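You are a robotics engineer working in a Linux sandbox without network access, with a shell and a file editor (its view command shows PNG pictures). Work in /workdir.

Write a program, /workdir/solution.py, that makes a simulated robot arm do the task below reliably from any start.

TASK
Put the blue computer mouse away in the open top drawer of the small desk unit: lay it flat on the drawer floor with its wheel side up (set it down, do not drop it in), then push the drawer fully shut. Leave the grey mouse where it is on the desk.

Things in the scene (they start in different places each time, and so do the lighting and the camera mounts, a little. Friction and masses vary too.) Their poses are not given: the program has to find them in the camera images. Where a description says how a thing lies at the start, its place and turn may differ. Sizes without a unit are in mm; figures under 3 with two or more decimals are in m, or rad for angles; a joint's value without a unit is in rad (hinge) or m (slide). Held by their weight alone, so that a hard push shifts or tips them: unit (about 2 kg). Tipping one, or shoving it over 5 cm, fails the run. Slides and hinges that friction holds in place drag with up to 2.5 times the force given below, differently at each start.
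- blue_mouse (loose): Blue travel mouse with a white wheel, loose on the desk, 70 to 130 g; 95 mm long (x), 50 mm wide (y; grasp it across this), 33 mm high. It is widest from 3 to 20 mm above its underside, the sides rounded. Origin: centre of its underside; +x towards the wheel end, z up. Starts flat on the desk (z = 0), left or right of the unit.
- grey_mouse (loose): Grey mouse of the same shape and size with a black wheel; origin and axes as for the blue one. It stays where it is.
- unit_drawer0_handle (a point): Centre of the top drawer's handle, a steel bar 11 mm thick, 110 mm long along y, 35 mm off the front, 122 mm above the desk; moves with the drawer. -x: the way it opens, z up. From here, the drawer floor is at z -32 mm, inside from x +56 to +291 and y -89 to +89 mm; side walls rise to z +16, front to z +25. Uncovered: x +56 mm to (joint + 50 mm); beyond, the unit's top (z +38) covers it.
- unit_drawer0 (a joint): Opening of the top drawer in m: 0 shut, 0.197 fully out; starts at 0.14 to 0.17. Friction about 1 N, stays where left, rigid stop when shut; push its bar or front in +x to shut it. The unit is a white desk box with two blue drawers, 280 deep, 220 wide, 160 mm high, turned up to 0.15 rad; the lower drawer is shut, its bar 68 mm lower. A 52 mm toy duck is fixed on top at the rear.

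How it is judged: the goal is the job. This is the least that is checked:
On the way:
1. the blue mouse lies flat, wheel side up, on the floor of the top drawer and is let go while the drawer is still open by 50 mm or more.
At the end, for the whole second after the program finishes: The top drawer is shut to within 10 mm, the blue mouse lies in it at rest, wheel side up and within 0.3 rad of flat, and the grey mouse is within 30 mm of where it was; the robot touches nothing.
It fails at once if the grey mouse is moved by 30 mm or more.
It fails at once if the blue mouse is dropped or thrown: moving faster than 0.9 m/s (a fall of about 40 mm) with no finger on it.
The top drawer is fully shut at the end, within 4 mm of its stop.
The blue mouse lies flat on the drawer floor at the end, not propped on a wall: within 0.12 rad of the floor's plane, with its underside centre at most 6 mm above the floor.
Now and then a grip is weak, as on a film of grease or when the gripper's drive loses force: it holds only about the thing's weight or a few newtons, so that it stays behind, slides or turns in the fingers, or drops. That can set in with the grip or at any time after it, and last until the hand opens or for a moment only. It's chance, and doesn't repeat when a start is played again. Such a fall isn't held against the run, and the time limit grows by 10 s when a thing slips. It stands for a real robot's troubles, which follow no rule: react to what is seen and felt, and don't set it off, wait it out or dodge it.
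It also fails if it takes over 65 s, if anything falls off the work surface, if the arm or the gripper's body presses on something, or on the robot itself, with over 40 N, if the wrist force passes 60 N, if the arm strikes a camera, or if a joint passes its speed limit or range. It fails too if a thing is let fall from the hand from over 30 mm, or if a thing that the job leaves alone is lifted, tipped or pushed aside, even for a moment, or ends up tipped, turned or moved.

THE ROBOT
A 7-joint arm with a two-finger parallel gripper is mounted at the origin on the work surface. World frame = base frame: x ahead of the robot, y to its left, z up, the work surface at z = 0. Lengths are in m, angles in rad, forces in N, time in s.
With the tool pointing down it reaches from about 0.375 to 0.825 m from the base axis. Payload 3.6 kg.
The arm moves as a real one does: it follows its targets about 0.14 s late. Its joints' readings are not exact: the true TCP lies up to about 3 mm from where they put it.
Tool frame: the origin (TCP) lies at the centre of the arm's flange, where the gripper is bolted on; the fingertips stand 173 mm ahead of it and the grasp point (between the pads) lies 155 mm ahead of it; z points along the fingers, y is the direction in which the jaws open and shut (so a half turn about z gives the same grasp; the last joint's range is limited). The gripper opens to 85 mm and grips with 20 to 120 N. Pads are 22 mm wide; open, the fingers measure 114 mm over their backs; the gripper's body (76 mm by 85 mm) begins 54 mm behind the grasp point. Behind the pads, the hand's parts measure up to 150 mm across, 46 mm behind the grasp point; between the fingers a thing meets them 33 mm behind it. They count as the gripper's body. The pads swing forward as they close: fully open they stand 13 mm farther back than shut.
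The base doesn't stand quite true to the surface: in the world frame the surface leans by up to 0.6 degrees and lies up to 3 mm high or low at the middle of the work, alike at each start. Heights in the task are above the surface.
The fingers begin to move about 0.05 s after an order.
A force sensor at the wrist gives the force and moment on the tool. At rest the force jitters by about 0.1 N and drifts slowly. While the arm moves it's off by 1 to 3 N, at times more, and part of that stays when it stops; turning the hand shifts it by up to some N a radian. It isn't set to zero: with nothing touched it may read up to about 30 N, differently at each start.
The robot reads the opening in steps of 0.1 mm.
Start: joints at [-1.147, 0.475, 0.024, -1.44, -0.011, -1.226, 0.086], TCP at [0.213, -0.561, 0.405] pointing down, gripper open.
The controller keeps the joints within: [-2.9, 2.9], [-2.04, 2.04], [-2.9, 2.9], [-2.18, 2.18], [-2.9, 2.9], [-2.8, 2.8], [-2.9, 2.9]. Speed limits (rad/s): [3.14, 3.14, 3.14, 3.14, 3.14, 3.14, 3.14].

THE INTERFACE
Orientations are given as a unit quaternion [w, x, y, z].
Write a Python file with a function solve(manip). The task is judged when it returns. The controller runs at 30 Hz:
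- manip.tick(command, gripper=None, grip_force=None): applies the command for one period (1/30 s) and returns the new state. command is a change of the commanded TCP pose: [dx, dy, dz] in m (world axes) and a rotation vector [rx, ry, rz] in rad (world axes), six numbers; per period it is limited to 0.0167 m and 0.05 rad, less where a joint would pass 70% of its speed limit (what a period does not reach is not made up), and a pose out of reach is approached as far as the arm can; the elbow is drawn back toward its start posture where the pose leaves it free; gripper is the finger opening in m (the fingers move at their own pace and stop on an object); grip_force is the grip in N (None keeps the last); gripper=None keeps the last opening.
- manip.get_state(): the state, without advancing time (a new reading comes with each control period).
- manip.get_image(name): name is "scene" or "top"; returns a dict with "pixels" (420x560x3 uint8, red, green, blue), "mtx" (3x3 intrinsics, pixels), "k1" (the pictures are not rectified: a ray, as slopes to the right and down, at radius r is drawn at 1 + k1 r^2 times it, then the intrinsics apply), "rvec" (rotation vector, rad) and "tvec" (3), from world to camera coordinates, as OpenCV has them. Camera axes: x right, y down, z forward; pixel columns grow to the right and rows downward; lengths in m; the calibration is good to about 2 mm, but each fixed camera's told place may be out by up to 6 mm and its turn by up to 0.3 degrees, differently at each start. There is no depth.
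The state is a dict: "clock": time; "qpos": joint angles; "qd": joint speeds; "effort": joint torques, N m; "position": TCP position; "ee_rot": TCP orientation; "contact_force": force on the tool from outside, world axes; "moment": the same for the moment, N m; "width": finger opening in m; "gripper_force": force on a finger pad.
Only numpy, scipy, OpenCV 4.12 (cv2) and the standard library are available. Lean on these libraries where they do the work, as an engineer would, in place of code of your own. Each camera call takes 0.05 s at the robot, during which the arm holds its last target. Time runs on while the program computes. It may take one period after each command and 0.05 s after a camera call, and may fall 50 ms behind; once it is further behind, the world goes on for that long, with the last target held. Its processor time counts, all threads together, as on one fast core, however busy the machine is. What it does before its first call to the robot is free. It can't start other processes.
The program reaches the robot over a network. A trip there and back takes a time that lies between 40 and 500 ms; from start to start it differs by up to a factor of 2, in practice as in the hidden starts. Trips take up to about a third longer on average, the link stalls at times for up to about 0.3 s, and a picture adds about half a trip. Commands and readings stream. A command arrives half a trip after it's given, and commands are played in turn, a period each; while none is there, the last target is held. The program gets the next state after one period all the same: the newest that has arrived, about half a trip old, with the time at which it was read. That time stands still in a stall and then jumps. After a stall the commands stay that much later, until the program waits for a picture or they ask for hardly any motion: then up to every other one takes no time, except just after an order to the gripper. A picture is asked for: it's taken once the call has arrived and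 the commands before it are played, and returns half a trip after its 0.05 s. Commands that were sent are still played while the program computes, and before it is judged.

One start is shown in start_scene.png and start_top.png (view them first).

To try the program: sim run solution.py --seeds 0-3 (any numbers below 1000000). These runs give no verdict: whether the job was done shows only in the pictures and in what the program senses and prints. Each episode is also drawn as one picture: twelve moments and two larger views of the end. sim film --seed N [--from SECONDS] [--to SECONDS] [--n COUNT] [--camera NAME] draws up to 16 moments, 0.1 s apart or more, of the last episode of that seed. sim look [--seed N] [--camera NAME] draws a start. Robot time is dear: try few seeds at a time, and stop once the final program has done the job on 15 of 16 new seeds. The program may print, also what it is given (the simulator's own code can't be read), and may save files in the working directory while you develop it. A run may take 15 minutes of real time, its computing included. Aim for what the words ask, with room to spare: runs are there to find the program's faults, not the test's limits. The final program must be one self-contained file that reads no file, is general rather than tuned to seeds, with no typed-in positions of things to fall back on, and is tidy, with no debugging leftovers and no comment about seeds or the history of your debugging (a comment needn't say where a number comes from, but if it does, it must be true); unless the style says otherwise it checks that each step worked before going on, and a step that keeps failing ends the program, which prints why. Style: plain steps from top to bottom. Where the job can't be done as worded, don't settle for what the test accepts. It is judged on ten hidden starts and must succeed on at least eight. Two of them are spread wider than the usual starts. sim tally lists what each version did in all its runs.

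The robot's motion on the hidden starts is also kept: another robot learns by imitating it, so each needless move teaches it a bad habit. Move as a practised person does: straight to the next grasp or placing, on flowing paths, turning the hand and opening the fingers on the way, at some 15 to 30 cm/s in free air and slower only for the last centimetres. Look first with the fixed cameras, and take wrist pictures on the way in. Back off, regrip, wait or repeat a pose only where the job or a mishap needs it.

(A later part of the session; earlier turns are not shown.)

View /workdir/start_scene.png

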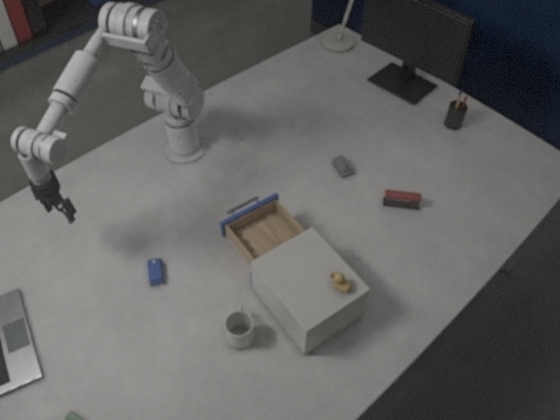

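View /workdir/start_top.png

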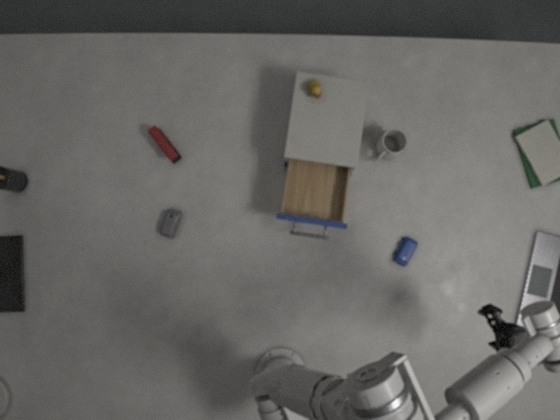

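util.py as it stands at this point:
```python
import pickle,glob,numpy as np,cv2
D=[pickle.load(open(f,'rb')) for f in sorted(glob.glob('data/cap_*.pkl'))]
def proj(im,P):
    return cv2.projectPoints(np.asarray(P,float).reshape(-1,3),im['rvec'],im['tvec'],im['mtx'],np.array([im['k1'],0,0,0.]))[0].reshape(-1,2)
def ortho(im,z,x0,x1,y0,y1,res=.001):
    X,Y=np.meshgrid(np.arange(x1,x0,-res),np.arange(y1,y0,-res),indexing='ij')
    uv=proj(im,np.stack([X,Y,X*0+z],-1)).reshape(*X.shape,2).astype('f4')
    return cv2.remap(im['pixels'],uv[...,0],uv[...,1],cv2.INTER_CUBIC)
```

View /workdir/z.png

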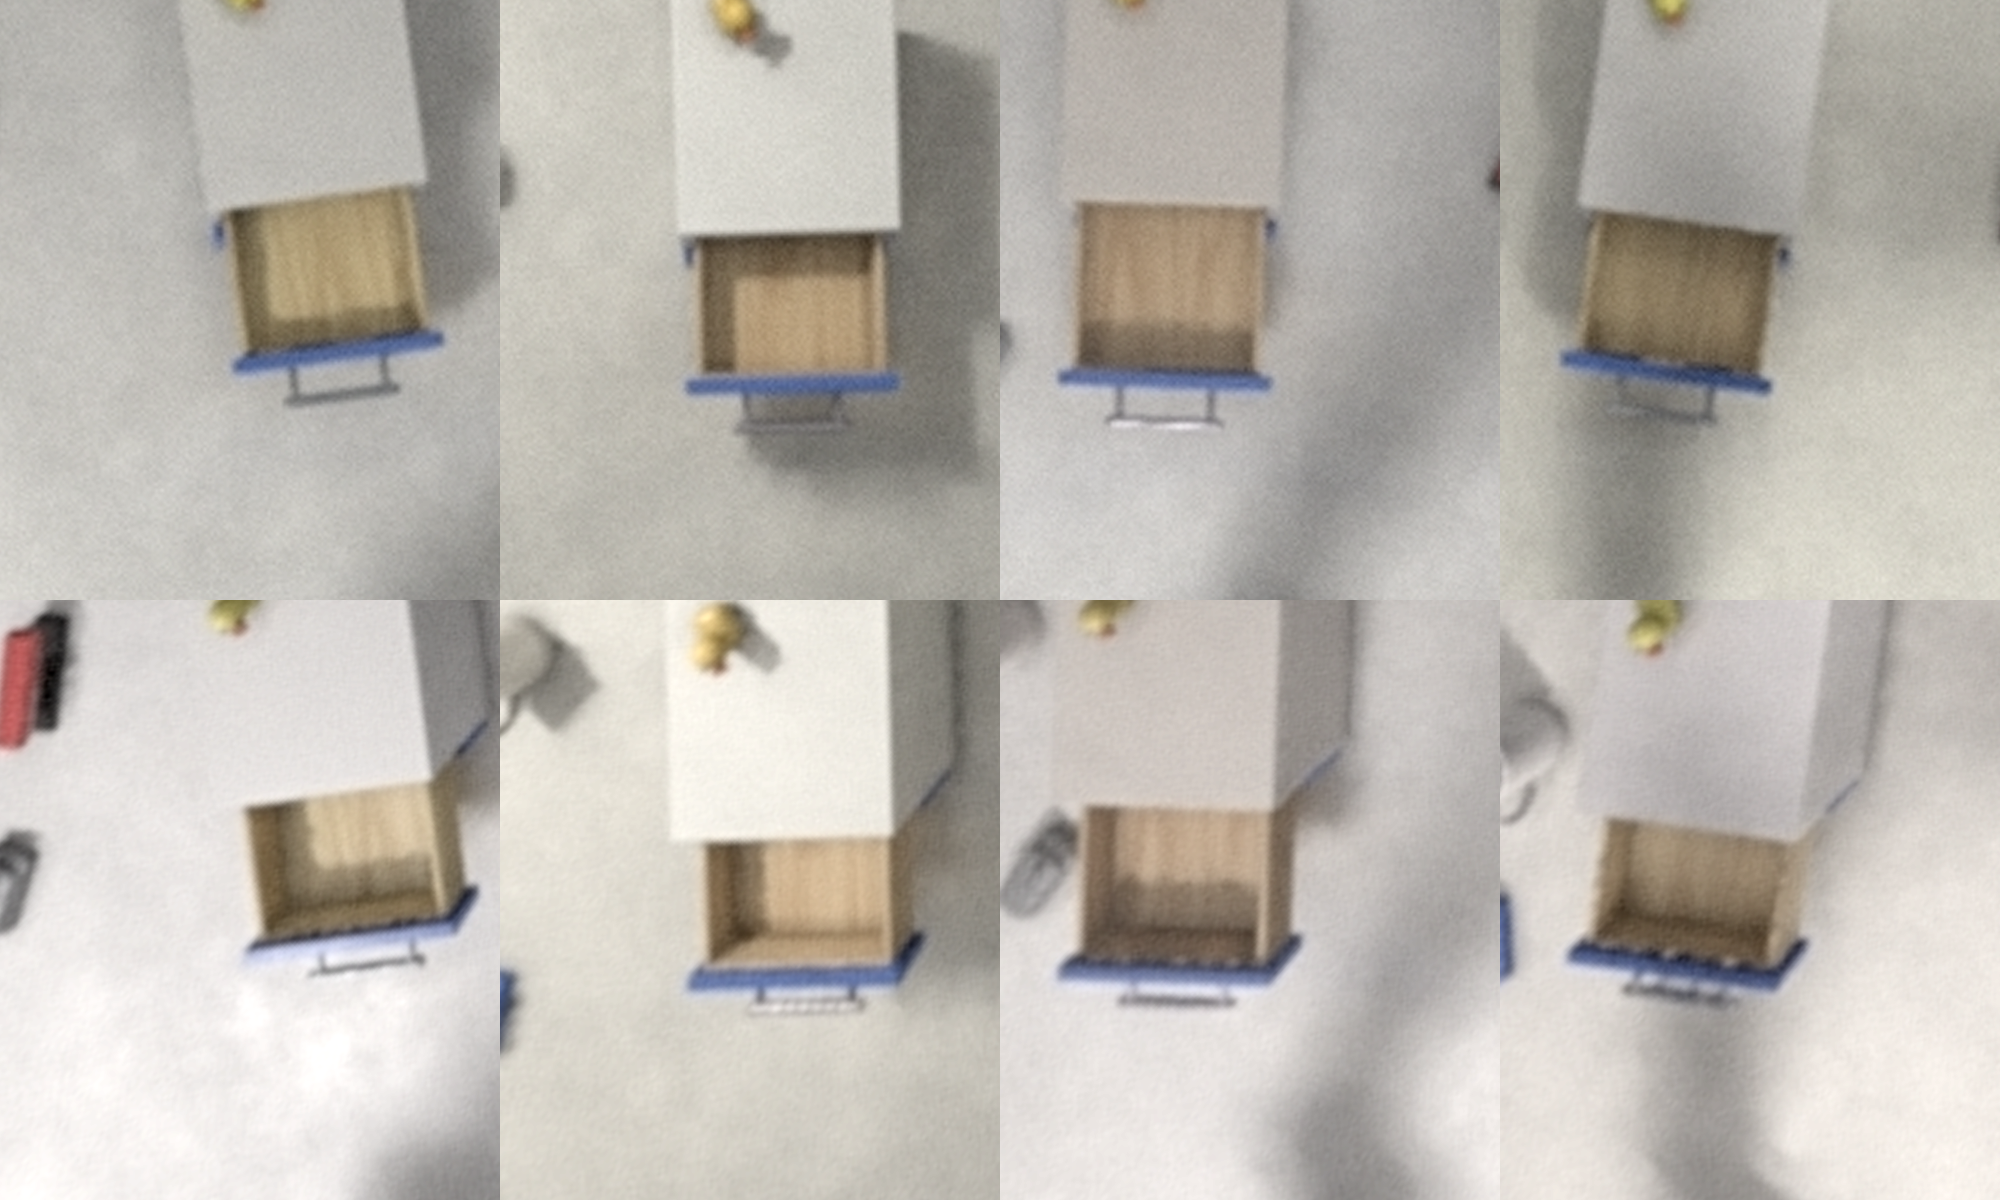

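```bash
cd /workdir; cat > p1.py <<'E'
from util import *
def back(im,uv,z):
    n=cv2.undistortPoints(np.asarray(uv,float).reshape(-1,1,2),im['mtx'],np.array([im['k1'],0,0,0.])).reshape(-1,2)
    R=cv2.Rodrigues(im['rvec'])[0]; c=-R.T@im['tvec']; r=np.c_[n,np.ones(len(n))]@R
    return c+r*((z-c[2])/r[:,2:])
def chroma(im):
    f=im['pixels'].astype('f4'); f=cv2.GaussianBlur(f,(0,0),.6); f/=np.median(f[::4,::4].reshape(-1,3),0)
    return (f[...,2]-f[...,0])/(f.sum(2)+.3)
tiles=[];ch=[]
for d in D:
    out={}
    for c in('top','scene'):
        im=d[c][0]; b=chroma(im)
        n,l,st,ce=cv2.connectedComponentsWithStats((b>.09).astype('u1'))
        for i in range(1,n):
            if 80<st[i,4]<1500:
                v,u=np.nonzero(l==i); P=back(im,np.c_[u,v],.016)[:,:2]
                m=P.mean(0); w,V=np.linalg.eigh(np.cov(P.T)); s=np.sqrt(12*w)
                if np.hypot(*m)<.9 and m[0]>.1 and s[1]<.13: out[c]=(m,s,np.arctan(V[1,1]/V[0,1]),np.median(b[l==i]))
                elif c=='top' and np.hypot(*m)<.9: out['f']=back(im,np.c_[u,v],.147)[:,:2].mean(0)
    t,s=out['top'],out['scene']
    print(t[0].round(3),((s[0]-t[0])*1e3).round(1),t[1].round(3),s[1].round(3),round(t[2],2),round(s[2],2),t[3].round(2),s[3].round(2),out['f'].round(3))
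    x,y=t[0]
    tiles.append(np.vstack([ortho(d[c][0],.025,x-.07,x+.07,y-.07,y+.07,.0005)[:279,:279] for c in('top','scene')]))
    ch.append(np.hstack([chroma(d[c][0])[100:320,150:430] for c in ('top','scene')]))
cv2.imwrite('z.png',cv2.convertScaleAbs(np.vstack([np.hstack(tiles[:7]),np.hstack(tiles[7:])])[:,:,::-1],alpha=1.6))
ch+=ch[:1]
cv2.imwrite('z2.png',np.clip(128+400*np.vstack([np.hstack(ch[i:i+3]) for i in range(0,15,3)]),0,255))
E
python3 p1.py
```

View /workdir/z.png

View /workdir/z2.png

```text
[ 0.448 -0.357] [ 11.9 -13.4] [0.049 0.089] [0.055 0.087] 1.02 1.02 0.19 0.18 [ 0.527 -0.087]
[0.564 0.388] [-11.2   5.5] [0.049 0.092] [0.042 0.097] -0.63 -0.65 0.21 0.12 [0.494 0.017]
[ 0.499 -0.282] [-1.1  4.1] [0.05  0.091] [0.052 0.088] 0.37 0.35 0.2 0.2 [0.501 0.018]
[0.368 0.378] [ 3.2 -2.3] [0.05  0.091] [0.051 0.099] -0.22 -0.35 0.2 0.18 [ 0.495 -0.047]
[0.472 0.463] [-7.6  5.3] [0.051 0.091] [0.05  0.095] -0.23 -0.32 0.2 0.14 [0.488 0.044]
[0.57  0.416] [ 0.7 -8.6] [0.049 0.09 ] [0.044 0.09 ] -0.59 -0.59 0.2 0.16 [ 0.548 -0.024]
[ 0.435 -0.347] [11.6 -1.4] [0.045 0.086] [0.043 0.088] -0.82 -0.83 0.15 0.13 [0.5  0.08]
[ 0.474 -0.25 ] [-2.1  2.2] [0.049 0.09 ] [0.054 0.087] 1.43 1.45 0.2 0.17 [0.547 0.055]
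[ 0.535 -0.319] [-3.7 -0.8] [0.049 0.093] [0.051 0.09 ] -1.18 -1.14 0.2 0.21 [0.55  0.025]
[0.451 0.355] [13.7 -8.8] [0.049 0.09 ] [0.04  0.097] -0.88 -0.87 0.2 0.14 [ 0.539 -0.047]
[0.401 0.374] [5.3 7.9] [0.046 0.089] [0.037 0.088] -1.08 -1.02 0.16 0.12 [ 0.478 -0.082]
[0.452 0.376] [ 5.  -6.3] [0.05 0.09] [0.057 0.087] 0.08 -0.06 0.21 0.19 [0.508 0.088]
[ 0.586 -0.324] [ 14.  -12.1] [0.049 0.09 ] [0.049 0.092] -0.68 -0.64 0.18 0.21 [0.547 0.057]
[0.554 0.456] [-0. -6.] [0.044 0.084] [0.05  0.096] 1.49 -1.51 0.11 0.17 [0.506 0.067]
[ WARN:0@1.523] global loadsave.cpp:1063 imwrite_ Unsupported depth image for selected encoder is fallbacked to CV_8U.
```

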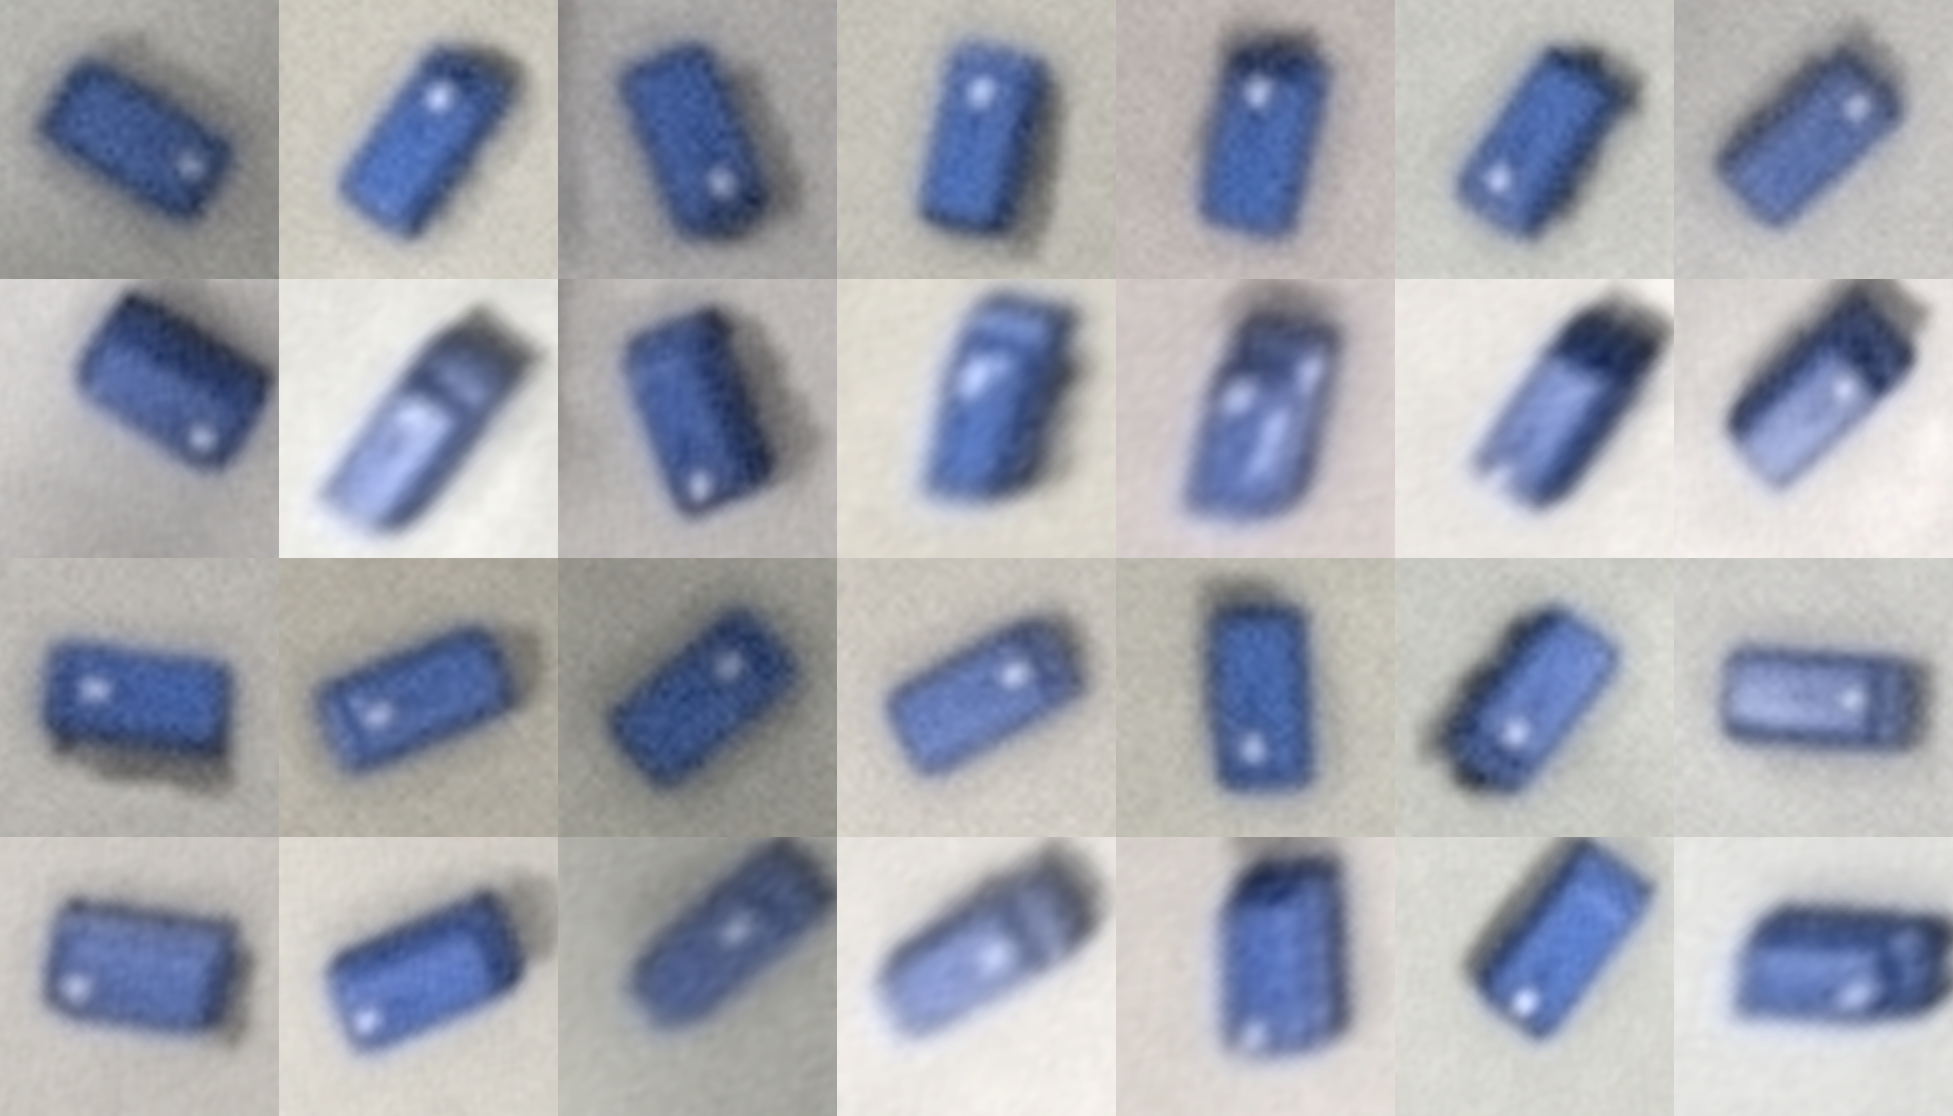

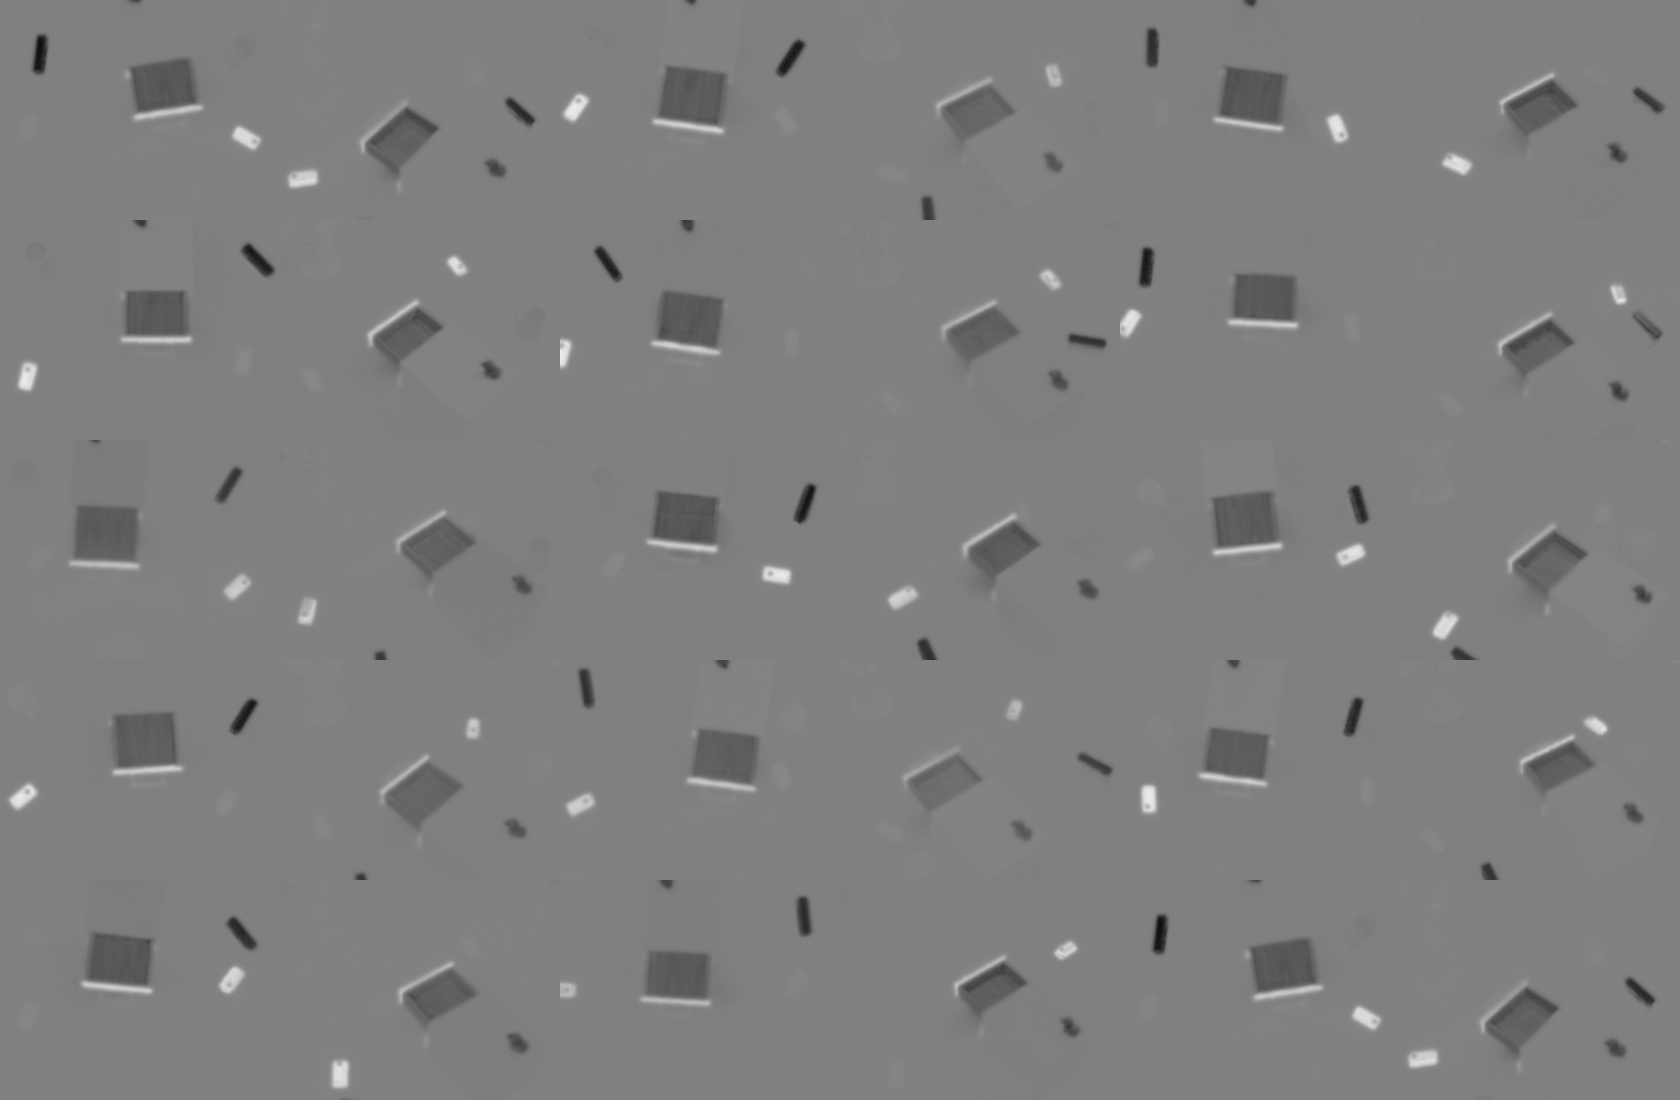

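```bash
cd /workdir; cat > probe.py <<'E'
import numpy as np, pickle
def solve(m):
    s=m.get_state(); cmd=s['position'].copy(); log=[]
    def step(p,g=0.0):
        nonlocal cmd,s
        s=m.tick(np.r_[p-cmd,0,0,0],gripper=g); cmd=p.copy(); log.append((cmd,s))
    def go(p,v=.25):
        a=cmd.copy(); p=np.array(p); n=int(np.linalg.norm(p-a)/v*30*1.3)+6
        for i in range(1,n+1): step(a+(p-a)*(1-np.cos(np.pi*i/n))/2)
    for xy in[(.25,-.5),(.55,-.55),(.385,-.13),(.385,.13),(.25,.5)]:
        if xy==(.385,-.13): go([.3,-.5,.26])
        if xy==(.25,.5): go([.3,.3,.3])
        go([*xy,.24]); go([*xy,.185])
        for i in range(12): step(cmd)
        f=s['contact_force']; print('err',((s['position']-cmd)*1e3).round(1))
        while s['contact_force'][2]-f[2]<4 and cmd[2]>.16: step(cmd-[0,0,.012/30])
        print(xy,'z',s['position'][2].round(4),cmd[2].round(4))
        for i in range(10): step(cmd)
        print('held',s['position'][2].round(4),(s['contact_force']-f).round(1))
        go([*xy,.25])
    pickle.dump(log,open('/workdir/data/probe.pkl','wb'))
E
sim run probe.py --seeds 0; python3 -c "
import matplotlib; print(1)"
```

```text
seed 0: ran (28.07 s)
  peaks (forces smoothed over 0.04 s; joint_speed as a share of its limit): {'wrist_N': 56.53, 'joint_speed': 0.23}
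  printed:
    err [-0.9 -0.3  0.7]
    (0.25, -0.5) z 0.1717 0.1686
    held 0.1715 [-3.1  6.9 27.6]
    err [-2.6 -3.   0.7]
    (0.55, -0.55) z 0.1694 0.1662
    held 0.1693 [-1.9  3.1 12.9]
    err [ 0.5 -0.1  1.1]
    (0.385, -0.13) z 0.1716 0.1682
    held 0.1714 [-7.1  6.8 55.2]
    err [1.3 1.  0.8]
    (0.385, 0.13) z 0.1721 0.1694
    held 0.1719 [-5.7  0.4 41.9]
    err [0.6 1.5 1.9]
    (0.25, 0.5) z 0.1733 0.1678
    held 0.173 [-7.6 -7.7 45. ]
seed 0 drawn, picture: /workdir/pics/film_15_0.png
1 run
Traceback (most recent call last):
  File "<string>", line 2, in <module>
    import matplotlib; print(1)
    ^^^^^^^^^^^^^^^^^
ModuleNotFoundError: No module named 'matplotlib'
```

```bash
cd /workdir; python3 -c "
import pickle,numpy as np
np.set_printoptions(suppress=True,linewidth=160)
L=pickle.load(open('data/probe.pkl','rb'))
c=np.array([l[0] for l in L]);p=np.array([l[1]['position'] for l in L]);f=np.array([l[1]['contact_force'] for l in L]);t=np.array([l[1]['clock'] for l in L])
i0=np.argmax(f[:,2])
for i in range(i0-75,i0+20): print(i,round(t[i]-i/30,3),(c[i]*1e3).round(1),(p[i]*1e3).round(1),(f[i]-f[0]).round(1),round(L[i][1]['effort'][1],1))
print([ (round(l[1]['width'],4)) for l in L[:30]])
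"
```

```text
398 0.0 [ 385.  -130.   224.4] [ 385.8 -130.   241. ] [-0.4  0.6 -0.3] -30.8
399 0.008 [ 385.  -130.   218.6] [ 385.9 -129.2  241. ] [-0.1  0.1 -0.2] -23.0
400 0.008 [ 385.  -130.   212.5] [ 385.9 -129.   240.9] [-0.2  0.2  0.5] -14.2
401 0.0 [ 385.  -130.   206.4] [ 386.  -128.9  240.4] [-0.3  0.2  1. ] -11.2
402 0.008 [ 385.  -130.   200.6] [ 386.  -129.   238.3] [0.1 0.2 0.8] -12.0
403 0.008 [ 385.  -130.   195.4] [ 386.  -129.   235.3] [-0.6  0.8  1.3] -12.4
404 0.0 [ 385. -130.  191.] [ 386.  -129.1  232.4] [-0.6  0.4  1.2] -13.3
405 0.0 [ 385.  -130.   187.7] [ 386.  -129.2  227.9] [-0.4  0.4  0.3] -15.0
406 -0.0 [ 385.  -130.   185.7] [ 385.9 -129.2  222.9] [-0.3  1.2 -0.4] -16.0
407 0.0 [ 385. -130.  185.] [ 385.9 -129.3  217.5] [-0.6  0.4 -0.2] -17.5
408 0.0 [ 385. -130.  185.] [ 385.9 -129.3  211.9] [-0.2  0.2 -0.8] -19.1
409 0.008 [ 385. -130.  185.] [ 385.8 -129.3  205.2] [-0.7  0.  -0.9] -21.2
410 0.0 [ 385. -130.  185.] [ 385.8 -129.3  201.5] [ 0.2  0.2 -0.5] -22.4
411 0.0 [ 385. -130.  185.] [ 385.7 -129.3  197.1] [ 0.  -0.  -0.9] -23.9
412 -0.0 [ 385. -130.  185.] [ 385.6 -129.4  193.5] [-0.3  0.4 -0.6] -24.5
413 0.0 [ 385. -130.  185.] [ 385.5 -129.5  190.9] [-0.3  0.1 -0.1] -24.5
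414 0.008 [ 385. -130.  185.] [ 385.5 -129.7  188.7] [-0.6 -0.1 -0.3] -23.3
415 0.008 [ 385. -130.  185.] [ 385.5 -129.8  187.6] [-0.4 -0.2 -0.3] -22.4
416 0.0 [ 385. -130.  185.] [ 385.5 -130.   187.1] [-0.4  0.1  0.1] -21.9
417 0.008 [ 385. -130.  185.] [ 385.5 -130.1  186.5] [-0.3  0.1  0.2] -21.3
418 -0.0 [ 385. -130.  185.] [ 385.5 -130.1  186.3] [-0.3  0.2  0.2] -21.1
419 0.0 [ 385. -130.  185.] [ 385.5 -130.1  186.1] [-0.6  0.1  0.3] -20.8
420 0.008 [ 385.  -130.   184.6] [ 385.5 -130.   185.9] [-0.4  0.3  0.3] -20.7
421 -0.0 [ 385.  -130.   184.2] [ 385.5 -129.9  185.8] [-0.4  0.4  0.2] -20.7
422 0.008 [ 385.  -130.   183.8] [ 385.5 -129.8  185.7] [-0.1  0.3  0.1] -20.6
423 0.008 [ 385.  -130.   183.4] [ 385.5 -129.7  185.6] [-0.3  0.3  0.2] -20.6
424 -0.0 [ 385. -130.  183.] [ 385.5 -129.7  185.5] [-0.2  0.3  0. ] -20.5
425 0.008 [ 385.  -130.   182.6] [ 385.5 -129.6  185.4] [-0.3  0.4  0.2] -20.1
426 0.008 [ 385.  -130.   182.2] [ 385.5 -129.5  185.2] [-0.1  0.2  0.4] -20.1
427 -0.0 [ 385.  -130.   181.8] [ 385.5 -129.5  185. ] [-0.3  0.1  0.2] -20.3
428 0.0 [ 385.  -130.   181.4] [ 385.6 -129.5  184.7] [-0.5 -0.2  0.2] -20.4
429 0.008 [ 385. -130.  181.] [ 385.6 -129.4  184.2] [-0.2  0.2  0.2] -20.5
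430 0.008 [ 385.  -130.   180.6] [ 385.6 -129.4  183.8] [-0.3  0.1  0.1] -20.6
431 0.0 [ 385.  -130.   180.2] [ 385.6 -129.4  183.5] [-0.4  0.2  0.1] -20.6
432 0.0 [ 385.  -130.   179.8] [ 385.7 -129.4  183.1] [ 0.1 -0.2 -0.1] -20.7
433 -0.0 [ 385.  -130.   179.4] [ 385.7 -129.4  182.7] [-0.1 -0.2 -0.5] -20.7
434 0.008 [ 385. -130.  179.] [ 385.7 -129.4  182.2] [-0.1 -0.   0.1] -20.8
435 0.008 [ 385.  -130.   178.6] [ 385.8 -129.4  181.8] [-0.1  0.2  0.4] -20.8
436 -0.0 [ 385.  -130.   178.2] [ 385.8 -129.4  181.5] [0.2 0.1 0.3] -20.8
437 0.008 [ 385.  -130.   177.8] [ 385.8 -129.4  181. ] [-0.1 -0.1  0.2] -20.8
438 0.0 [ 385.  -130.   177.4] [ 385.8 -129.4  180.7] [-0.1  0.3  0.1] -20.9
439 -0.0 [ 385. -130.  177.] [ 385.9 -129.4  180.3] [-0.2 -0.3 -0.2] -20.9
440 0.008 [ 385.  -130.   176.6] [ 385.9 -129.4  179.8] [-0.   0.1 -0.2] -20.9
441 0.008 [ 385.  -130.   176.2] [ 385.9 -129.4  179.5] [-0.1  0.  -0.1] -21.0
442 -0.0 [ 385.  -130.   175.8] [ 385.9 -129.4  179.2] [-0.1  0.   0. ] -20.9
443 0.008 [ 385.  -130.   175.4] [ 385.9 -129.4  178.7] [ 0.3 -0.1  0.2] -20.9
444 0.0 [ 385. -130.  175.] [ 385.9 -129.4  178.3] [-0.2 -0.   0. ] -21.0
445 -0.0 [ 385.  -130.   174.6] [ 385.8 -129.4  177.9] [-0.5  0.  -0.2] -21.1
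446 0.008 [ 385.  -130.   174.2] [ 385.7 -129.4  177.4] [-0.1 -0.2 -0.2] -21.1
447 0.008 [ 385.  -130.   173.8] [ 385.7 -129.4  177. ] [-0.3 -0.1 -0.2] -21.1
448 0.008 [ 385.  -130.   173.4] [ 385.7 -129.4  176.6] [-0.2 -0.3 -0.1] -21.1
449 0.008 [ 385. -130.  173.] [ 385.7 -129.4  176.2] [-0.2  0.2 -0.1] -21.2
450 0.0 [ 385.  -130.   172.6] [ 385.7 -129.4  175.9] [-0.3 -0.1 -0.2] -21.2
451 0.008 [ 385.  -130.   172.2] [ 385.7 -129.4  175.4] [-0.4  0.  -0.1] -21.2
452 0.0 [ 385.  -130.   171.8] [ 385.7 -129.4  175.1] [-0.2  0.2  0.1] -21.2
453 0.008 [ 385.  -130.   171.4] [ 385.7 -129.4  174.6] [-0.1  0.3  0. ] -21.2
454 0.008 [ 385. -130.  171.] [ 385.7 -129.4  174.2] [-0.5  0.2 -0.1] -21.3
455 0.008 [ 385.  -130.   170.6] [ 385.7 -129.4  173.8] [-0.2  0.2  0.3] -21.3
456 0.0 [ 385.  -130.   170.2] [ 385.7 -129.4  173.5] [-0.3 -0.2  0.1] -21.3
457 0.008 [ 385.  -130.   169.8] [ 385.7 -129.4  173. ] [ 0.2  0.2 -0. ] -21.3
458 0.0 [ 385.  -130.   169.4] [ 385.7 -129.4  172.7] [-0.1 -0.1  0.1] -21.4
459 0.008 [ 385. -130.  169.] [ 385.7 -129.4  172.2] [-0.3  0.  -0.1] -21.4
460 0.008 [ 385.  -130.   168.6] [ 385.7 -129.4  171.8] [-0.4 -0.  -0.2] -21.4
461 0.008 [ 385.  -130.   168.2] [ 385.7 -129.4  171.6] [-1.4  1.5 14.2] -16.9
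462 0.008 [ 385.  -130.   168.2] [ 385.7 -129.3  171.6] [-2.7  1.  23.2] -14.7
463 -0.0 [ 385.  -130.   168.2] [ 385.7 -129.3  171.6] [-3.6  1.3 26.1] -12.5
464 0.0 [ 385.  -130.   168.2] [ 385.8 -129.2  171.5] [-4.7  2.3 32.9] -10.8
465 0.008 [ 385.  -130.   168.2] [ 385.8 -129.1  171.5] [-6.   4.2 42.2] -8.0
466 -0.0 [ 385.  -130.   168.2] [ 385.8 -129.1  171.4] [-6.7  5.  47.5] -6.0
467 0.008 [ 385.  -130.   168.2] [ 385.8 -129.1  171.4] [-7.5  5.9 53. ] -4.4
468 0.008 [ 385.  -130.   168.2] [ 385.7 -129.2  171.4] [-7.8  6.2 54.3] -3.8
469 0.008 [ 385.  -130.   168.2] [ 385.7 -129.2  171.4] [-7.6  6.4 55.1] -3.6
470 -0.008 [ 385.  -130.   168.2] [ 385.6 -129.2  171.4] [-7.4  6.5 54.9] -3.5
471 0.008 [ 385.  -130.   168.2] [ 385.6 -129.2  171.4] [-7.6  6.8 55.5] -3.4
472 0.008 [ 385.  -130.   168.8] [ 385.6 -129.2  171.4] [-7.6  6.7 55.5] -3.4
473 0.0 [ 385.  -130.   170.7] [ 385.6 -129.2  171.4] [-7.7  6.6 55.8] -3.4
474 0.0 [ 385.  -130.   173.7] [ 385.6 -129.2  171.4] [-7.8  6.8 55.5] -3.4
475 0.008 [ 385.  -130.   177.8] [ 385.6 -129.2  171.4] [-7.6  6.9 55.1] -4.4
476 0.0 [ 385.  -130.   182.8] [ 385.6 -129.2  171.4] [-7.5  6.9 54.7] -7.7
477 0.0 [ 385.  -130.   188.6] [ 385.6 -129.2  171.4] [-6.9  6.5 53.1] -17.9
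478 0.008 [ 385.  -130.   195.1] [ 385.6 -129.1  171.5] [-3.1  2.4 31.5] -29.9
479 0.0 [ 385. -130.  202.] [ 385.6 -129.   171.7] [-0.1 -1.3  3.4] -42.5
480 0.008 [ 385.  -130.   209.1] [ 385.1 -128.8  173. ] [-0.2  0.4 -0.4] -51.0
481 0.008 [ 385.  -130.   216.2] [ 384.1 -129.   175.7] [ 0.4 -0.5 -0.9] -47.9
482 0.008 [ 385.  -130.   223.1] [ 383.2 -129.4  179.7] [ 0.3 -0.  -0.6] -46.7
483 0.008 [ 385.  -130.   229.5] [ 382.7 -130.   184.6] [-0.4  0.1 -0.3] -45.2
484 0.008 [ 385.  -130.   235.4] [ 382.6 -130.8  190.3] [ 0.5  0.1 -0.9] -43.7
485 0.008 [ 385.  -130.   240.4] [ 382.7 -131.1  196.5] [-0.4 -0.4 -0.1] -42.0
486 0.008 [ 385.  -130.   244.5] [ 382.9 -130.8  202.9] [ 0.1 -0.7 -0.7] -40.3
487 0.008 [ 385.  -130.   247.5] [ 383.1 -130.7  209.5] [ 0.5 -0.5 -0.3] -38.7
488 0.008 [ 385.  -130.   249.4] [ 383.3 -130.5  216. ] [ 0.3 -0.6 -0.2] -37.2
489 0.0 [ 385. -130.  250.] [ 383.5 -130.3  220.7] [ 0.2 -0.9 -0. ] -36.1
490 0.008 [ 385.  -129.7  250. ] [ 383.7 -129.8  227.9] [ 0.5 -0.7  0.4] -34.5
491 0.008 [ 385.  -128.8  250. ] [ 383.9 -129.3  232.9] [-0.6 -0.9  0.4] -33.4
492 0.0 [ 385.  -127.3  249.9] [ 384.1 -128.7  236.2] [-1.  -0.8  1. ] -32.7
[0.0855, 0.0855, 0.0855, 0.084, 0.0798, 0.0744, 0.0709, 0.0651, 0.0614, 0.0614, 0.0516, 0.0466, 0.0401, 0.0348, 0.0296, 0.0255, 0.0203, 0.0149, 0.0084, 0.0046, 0.0007, 0.0001, 0.0, 0.0, 0.0, 0.0, 0.0, 0.0, 0.0, 0.0]
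```

```bash
cd /workdir; cat > solution.py <<'E'
"""Put the blue mouse into the open top drawer, then push the drawer shut."""
from collections import deque, namedtuple

import cv2
import numpy as np
from scipy.spatial.transform import Rotation

RATE = 30.0

# The mouse, m.
MOUSE_LENGTH, MOUSE_WIDTH, MOUSE_MIDDLE = 0.095, 0.050, 0.016

# The drawer, m: x from the centre of its handle, z above the desk.
BAR_Z, BAR_RADIUS = 0.122, 0.0055
FRONT_X, FRONT_THICKNESS, FRONT_WIDTH, FRONT_Z = 0.035, 0.015, 0.212, 0.147
INSIDE_X, INSIDE_Y, FLOOR_Z = 0.056, 0.089, 0.090
COVER_X, COVER_Z = 0.050, 0.160
UNIT_DEPTH, UNIT_WIDTH = 0.280, 0.220

# The hand. A pose is (x, y, z, yaw) of the tips of the shut fingers, pointing down.
TIP_LENGTH, PAD_HALF_WIDTH = 0.173, 0.011
OPEN, RELEASE, SHUT = 0.085, 0.068, 0.0
GRIP_FORCE = 30.0
GRASP_Z = 0.002            # above the mouse's underside; parted fingers stand 3 mm higher
CLEAR_Z = 0.195            # passes over the unit
MIN_REACH = 0.42
FAST, NEAR, PUSH, CREEP = 0.28, 0.12, 0.16, 0.010
TURN_RATE = 1.2
LAG = 0.25

BLUE, WOOD = 0.055, -0.05  # limits on View.tint

Blob = namedtuple("Blob", "centre yaw length width pixels")
Mouse = namedtuple("Mouse", "xy z yaw length width wheel_up")


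class Failure(Exception):
    """A step could not be done."""


def wrap_half_turn(angle):
    return (angle + np.pi / 2) % np.pi - np.pi / 2


def heading(yaw):
    return np.array([np.cos(yaw), np.sin(yaw)])


class View:
    """One picture: its colours, and the way between its pixels and the world."""

    def __init__(self, manip, name, shift=(0.0, 0.0)):
        image = manip.get_image(name)
        self.mtx, self.rvec = np.array(image["mtx"], float), np.array(image["rvec"], float)
        self.dist = np.array([image["k1"], 0.0, 0.0, 0.0])
        self.rot = cv2.Rodrigues(self.rvec)[0]
        self.eye = -self.rot.T @ np.ravel(image["tvec"]) + [*shift, 0.0]
        rgb = cv2.GaussianBlur(image["pixels"].astype(np.float32), (0, 0), 0.6)
        rgb /= np.median(rgb[::8, ::8].reshape(-1, 3), axis=0)
        self.red = rgb[..., 0]
        # Above zero for blue, below for wood, near zero for greys in light or shade.
        self.tint = (rgb[..., 2] - rgb[..., 0]) / (rgb[..., 0] + rgb[..., 1] + rgb[..., 2] + 0.3)

    def to_plane(self, pixels, z):
        """Where the rays of some pixels meet the level plane at height z."""
        pixels = np.asarray(pixels, float).reshape(-1, 1, 2)
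        slopes = cv2.undistortPoints(pixels, self.mtx, self.dist).reshape(-1, 2)
        rays = np.c_[slopes, np.ones(len(slopes))] @ self.rot
        return self.eye[:2] + rays[:, :2] * (z - self.eye[2]) / rays[:, 2:]

    def sample(self, channel, xy, z):
        """A channel's values at the points xy (rows, columns, 2) at height z."""
        points = np.c_[xy.reshape(-1, 2), np.full(xy.size // 2, z)] - self.eye
        pixels = cv2.projectPoints(points, self.rvec, np.zeros(3), self.mtx, self.dist)[0]
        return cv2.remap(channel, pixels.reshape(xy.shape).astype(np.float32), None, cv2.INTER_LINEAR)

    def measure(self, pixels, z):
        """The rectangle that has the moments of some pixels, laid at height z."""
        points = self.to_plane(pixels, z)
        spread, axes = np.linalg.eigh(np.cov(points.T))
        width, length = np.sqrt(12 * np.abs(spread))
        yaw = wrap_half_turn(np.arctan2(axes[1, 1], axes[0, 1]))
        return Blob(points.mean(axis=0), yaw, length, width, pixels)

    def blue_blobs(self, z):
        """The blue patches ahead of the robot and within its reach."""
        mask = (self.tint > BLUE).astype(np.uint8)
        blobs = []
        for contour in cv2.findContours(mask, cv2.RETR_EXTERNAL, cv2.CHAIN_APPROX_SIMPLE)[0]:
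            if 40 < cv2.contourArea(contour) < 2000:
                left, top, columns, rows = cv2.boundingRect(contour)
                patch = np.zeros((rows, columns), np.uint8)
                cv2.drawContours(patch, [contour], -1, 1, cv2.FILLED, offset=(-left, -top))
                blob = self.measure(cv2.findNonZero(patch).reshape(-1, 2) + [left, top], z)
                if blob.centre[0] > 0.1 and np.linalg.norm(blob.centre) < 0.9:
                    blobs.append(blob)
        return blobs


class Drawer:
    """The top drawer: its handle's place, the way it shuts, and how far it is open."""

    def __init__(self, handle, yaw, opening):
        self.handle, self.yaw, self.opening = handle, yaw, opening
        self.axes = np.array([heading(yaw), heading(yaw + np.pi / 2)])

    def world(self, x, y=0.0):
        return self.handle + np.stack(np.broadcast_arrays(x, y), axis=-1) @ self.axes

    def local(self, xy):
        return (xy - self.handle) @ self.axes.T

    def pose(self, x, z):
        return np.array([*self.world(x), z, self.yaw])
E
cat > t1.py <<'E'
from util import *
from solution import *
class M:
    def __init__(s,d,i=0): s.d=d;s.i=i
    def get_image(s,n): return s.d[n][s.i]
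for d in D:
  for k in (0,1):
    v=View(M(d,k),'top')
    fr=[b for b in v.blue_blobs(FRONT_Z) if b.length>.15][0]
    yaw=wrap_half_turn(fr.yaw+np.pi/2)
    dr=Drawer(fr.centre-heading(yaw)*.0425,yaw,0)
    xs=np.arange(0,.28,.001)
    X,Y=np.meshgrid(xs,np.linspace(-.07,.07,29),indexing='ij')
    pr=v.sample(v.tint,dr.world(X,Y),COVER_Z).mean(1)
    w=np.median(pr[90:150]); c=np.median(pr[250:]); e=xs[100+np.argmax(pr[100:]>(w+c)/2)]
    ms=[b for b in v.blue_blobs(.016) if b.length<.15]
    m=ms[0]
    X,Y=np.meshgrid(np.arange(-.04,.0401,.002),np.arange(-.012,.0121,.002),indexing='ij')
    r=v.sample(v.red,Drawer(m.centre,m.yaw,0).world(X,Y),.03)
    th=cv2.morphologyEx(r,cv2.MORPH_TOPHAT,np.ones((9,9),'u1'))
    i=np.unravel_index(th.argmax(),th.shape)
    print(dr.handle.round(4),round(yaw,3),round(fr.length,3),round(fr.width,3),'open',round(e-.05,3),round(w,2),round(c,2),len(ms),round(m.length,3),round(m.width,3),'wheel',th.max().round(2),X[i].round(3),Y[i].round(3),'other',th[X*X[i]<0].max().round(2))
E
python3 t1.py
```

```text
[ 0.4847 -0.0925] 0.135 0.207 0.021 open 0.147 -0.1 0.0 1 0.094 0.054 wheel 0.29 -0.026 0.0 other 0.04
[ 0.4847 -0.0925] 0.136 0.207 0.021 open 0.147 -0.1 0.0 1 0.094 0.054 wheel 0.28 -0.026 0.0 other 0.06
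[0.4515 0.0236] -0.149 0.209 0.021 open 0.162 -0.09 0.01 1 0.097 0.054 wheel 0.45 0.024 0.004 other 0.13
[0.4515 0.0239] -0.15 0.209 0.022 open 0.162 -0.09 0.01 1 0.097 0.054 wheel 0.45 0.024 0.004 other 0.13
[0.4584 0.0243] -0.128 0.21 0.019 open 0.157 -0.1 -0.0 1 0.096 0.056 wheel 0.36 -0.022 -0.002 other 0.05
[0.4584 0.0243] -0.127 0.21 0.019 open 0.158 -0.1 -0.0 1 0.095 0.056 wheel 0.35 -0.024 -0.002 other 0.07
[ 0.4518 -0.0464] 0.022 0.208 0.02 open 0.141 -0.1 0.0 1 0.095 0.056 wheel 0.39 0.024 0.002 other 0.06
[ 0.4517 -0.0467] 0.02 0.21 0.02 open 0.141 -0.1 0.0 1 0.095 0.056 wheel 0.42 0.024 0.002 other 0.06
[0.4454 0.0494] -0.141 0.2 0.022 open 0.156 -0.1 -0.0 1 0.096 0.056 wheel 0.43 0.024 0.002 other 0.12
[0.4453 0.0492] -0.14 0.2 0.022 open 0.156 -0.1 -0.0 1 0.096 0.056 wheel 0.43 0.024 0.002 other 0.15
[ 0.5049 -0.0192] -0.068 0.211 0.021 open 0.14 -0.1 0.0 1 0.094 0.053 wheel 0.36 -0.026 0.002 other 0.06
[ 0.5049 -0.0193] -0.069 0.211 0.021 open 0.14 -0.1 0.0 1 0.094 0.054 wheel 0.35 -0.026 0.002 other 0.05
[0.4569 0.0834] -0.031 0.203 0.02 open 0.166 -0.09 -0.01 1 0.092 0.051 wheel 0.33 0.026 0.0 other 0.06
[0.457 0.083] -0.03 0.203 0.02 open 0.167 -0.09 -0.01 1 0.092 0.051 wheel 0.35 0.026 -0.002 other 0.06
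[0.5044 0.0607] -0.086 0.21 0.021 open 0.148 -0.1 0.0 1 0.095 0.054 wheel 0.38 0.024 0.0 other 0.09
[0.5043 0.0603] -0.086 0.209 0.021 open 0.148 -0.1 0.0 1 0.095 0.054 wheel 0.37 0.024 -0.002 other 0.07
[0.5073 0.0217] 0.077 0.211 0.022 open 0.161 -0.09 0.01 1 0.098 0.054 wheel 0.34 -0.024 0.0 other 0.05
[0.5073 0.0219] 0.077 0.212 0.022 open 0.161 -0.09 0.01 1 0.098 0.053 wheel 0.34 -0.024 0.0 other 0.04
[ 0.496  -0.0505] 0.092 0.205 0.022 open 0.164 -0.08 0.0 1 0.095 0.055 wheel 0.3 0.024 0.002 other 0.08
[ 0.4961 -0.0503] 0.091 0.205 0.022 open 0.164 -0.08 -0.0 1 0.096 0.055 wheel 0.31 0.024 0.002 other 0.11
[ 0.4353 -0.0785] -0.115 0.206 0.021 open 0.153 -0.08 0.01 1 0.094 0.051 wheel 0.37 0.024 0.002 other 0.13
[ 0.4354 -0.0783] -0.115 0.206 0.021 open 0.153 -0.08 0.01 1 0.095 0.051 wheel 0.37 0.024 0.002 other 0.16
[0.4652 0.0921] -0.137 0.207 0.021 open 0.142 -0.09 0.01 1 0.095 0.055 wheel 0.37 -0.024 0.002 other 0.06
[0.4652 0.0925] -0.136 0.206 0.021 open 0.142 -0.09 0.01 1 0.096 0.055 wheel 0.39 -0.024 0.002 other 0.06
[0.5043 0.0612] -0.095 0.21 0.021 open 0.149 -0.1 -0.01 1 0.095 0.054 wheel 0.39 -0.02 -0.002 other 0.13
[0.5043 0.0611] -0.095 0.212 0.021 open 0.149 -0.1 -0.01 1 0.095 0.054 wheel 0.36 -0.02 -0.002 other 0.12
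[0.4631 0.0715] -0.072 0.21 0.017 open 0.141 -0.1 -0.0 1 0.092 0.05 wheel 0.24 -0.02 0.0 other 0.12
[0.463  0.0712] -0.07 0.212 0.017 open 0.141 -0.1 -0.0 1 0.092 0.05 wheel 0.24 -0.02 0.0 other 0.11
```

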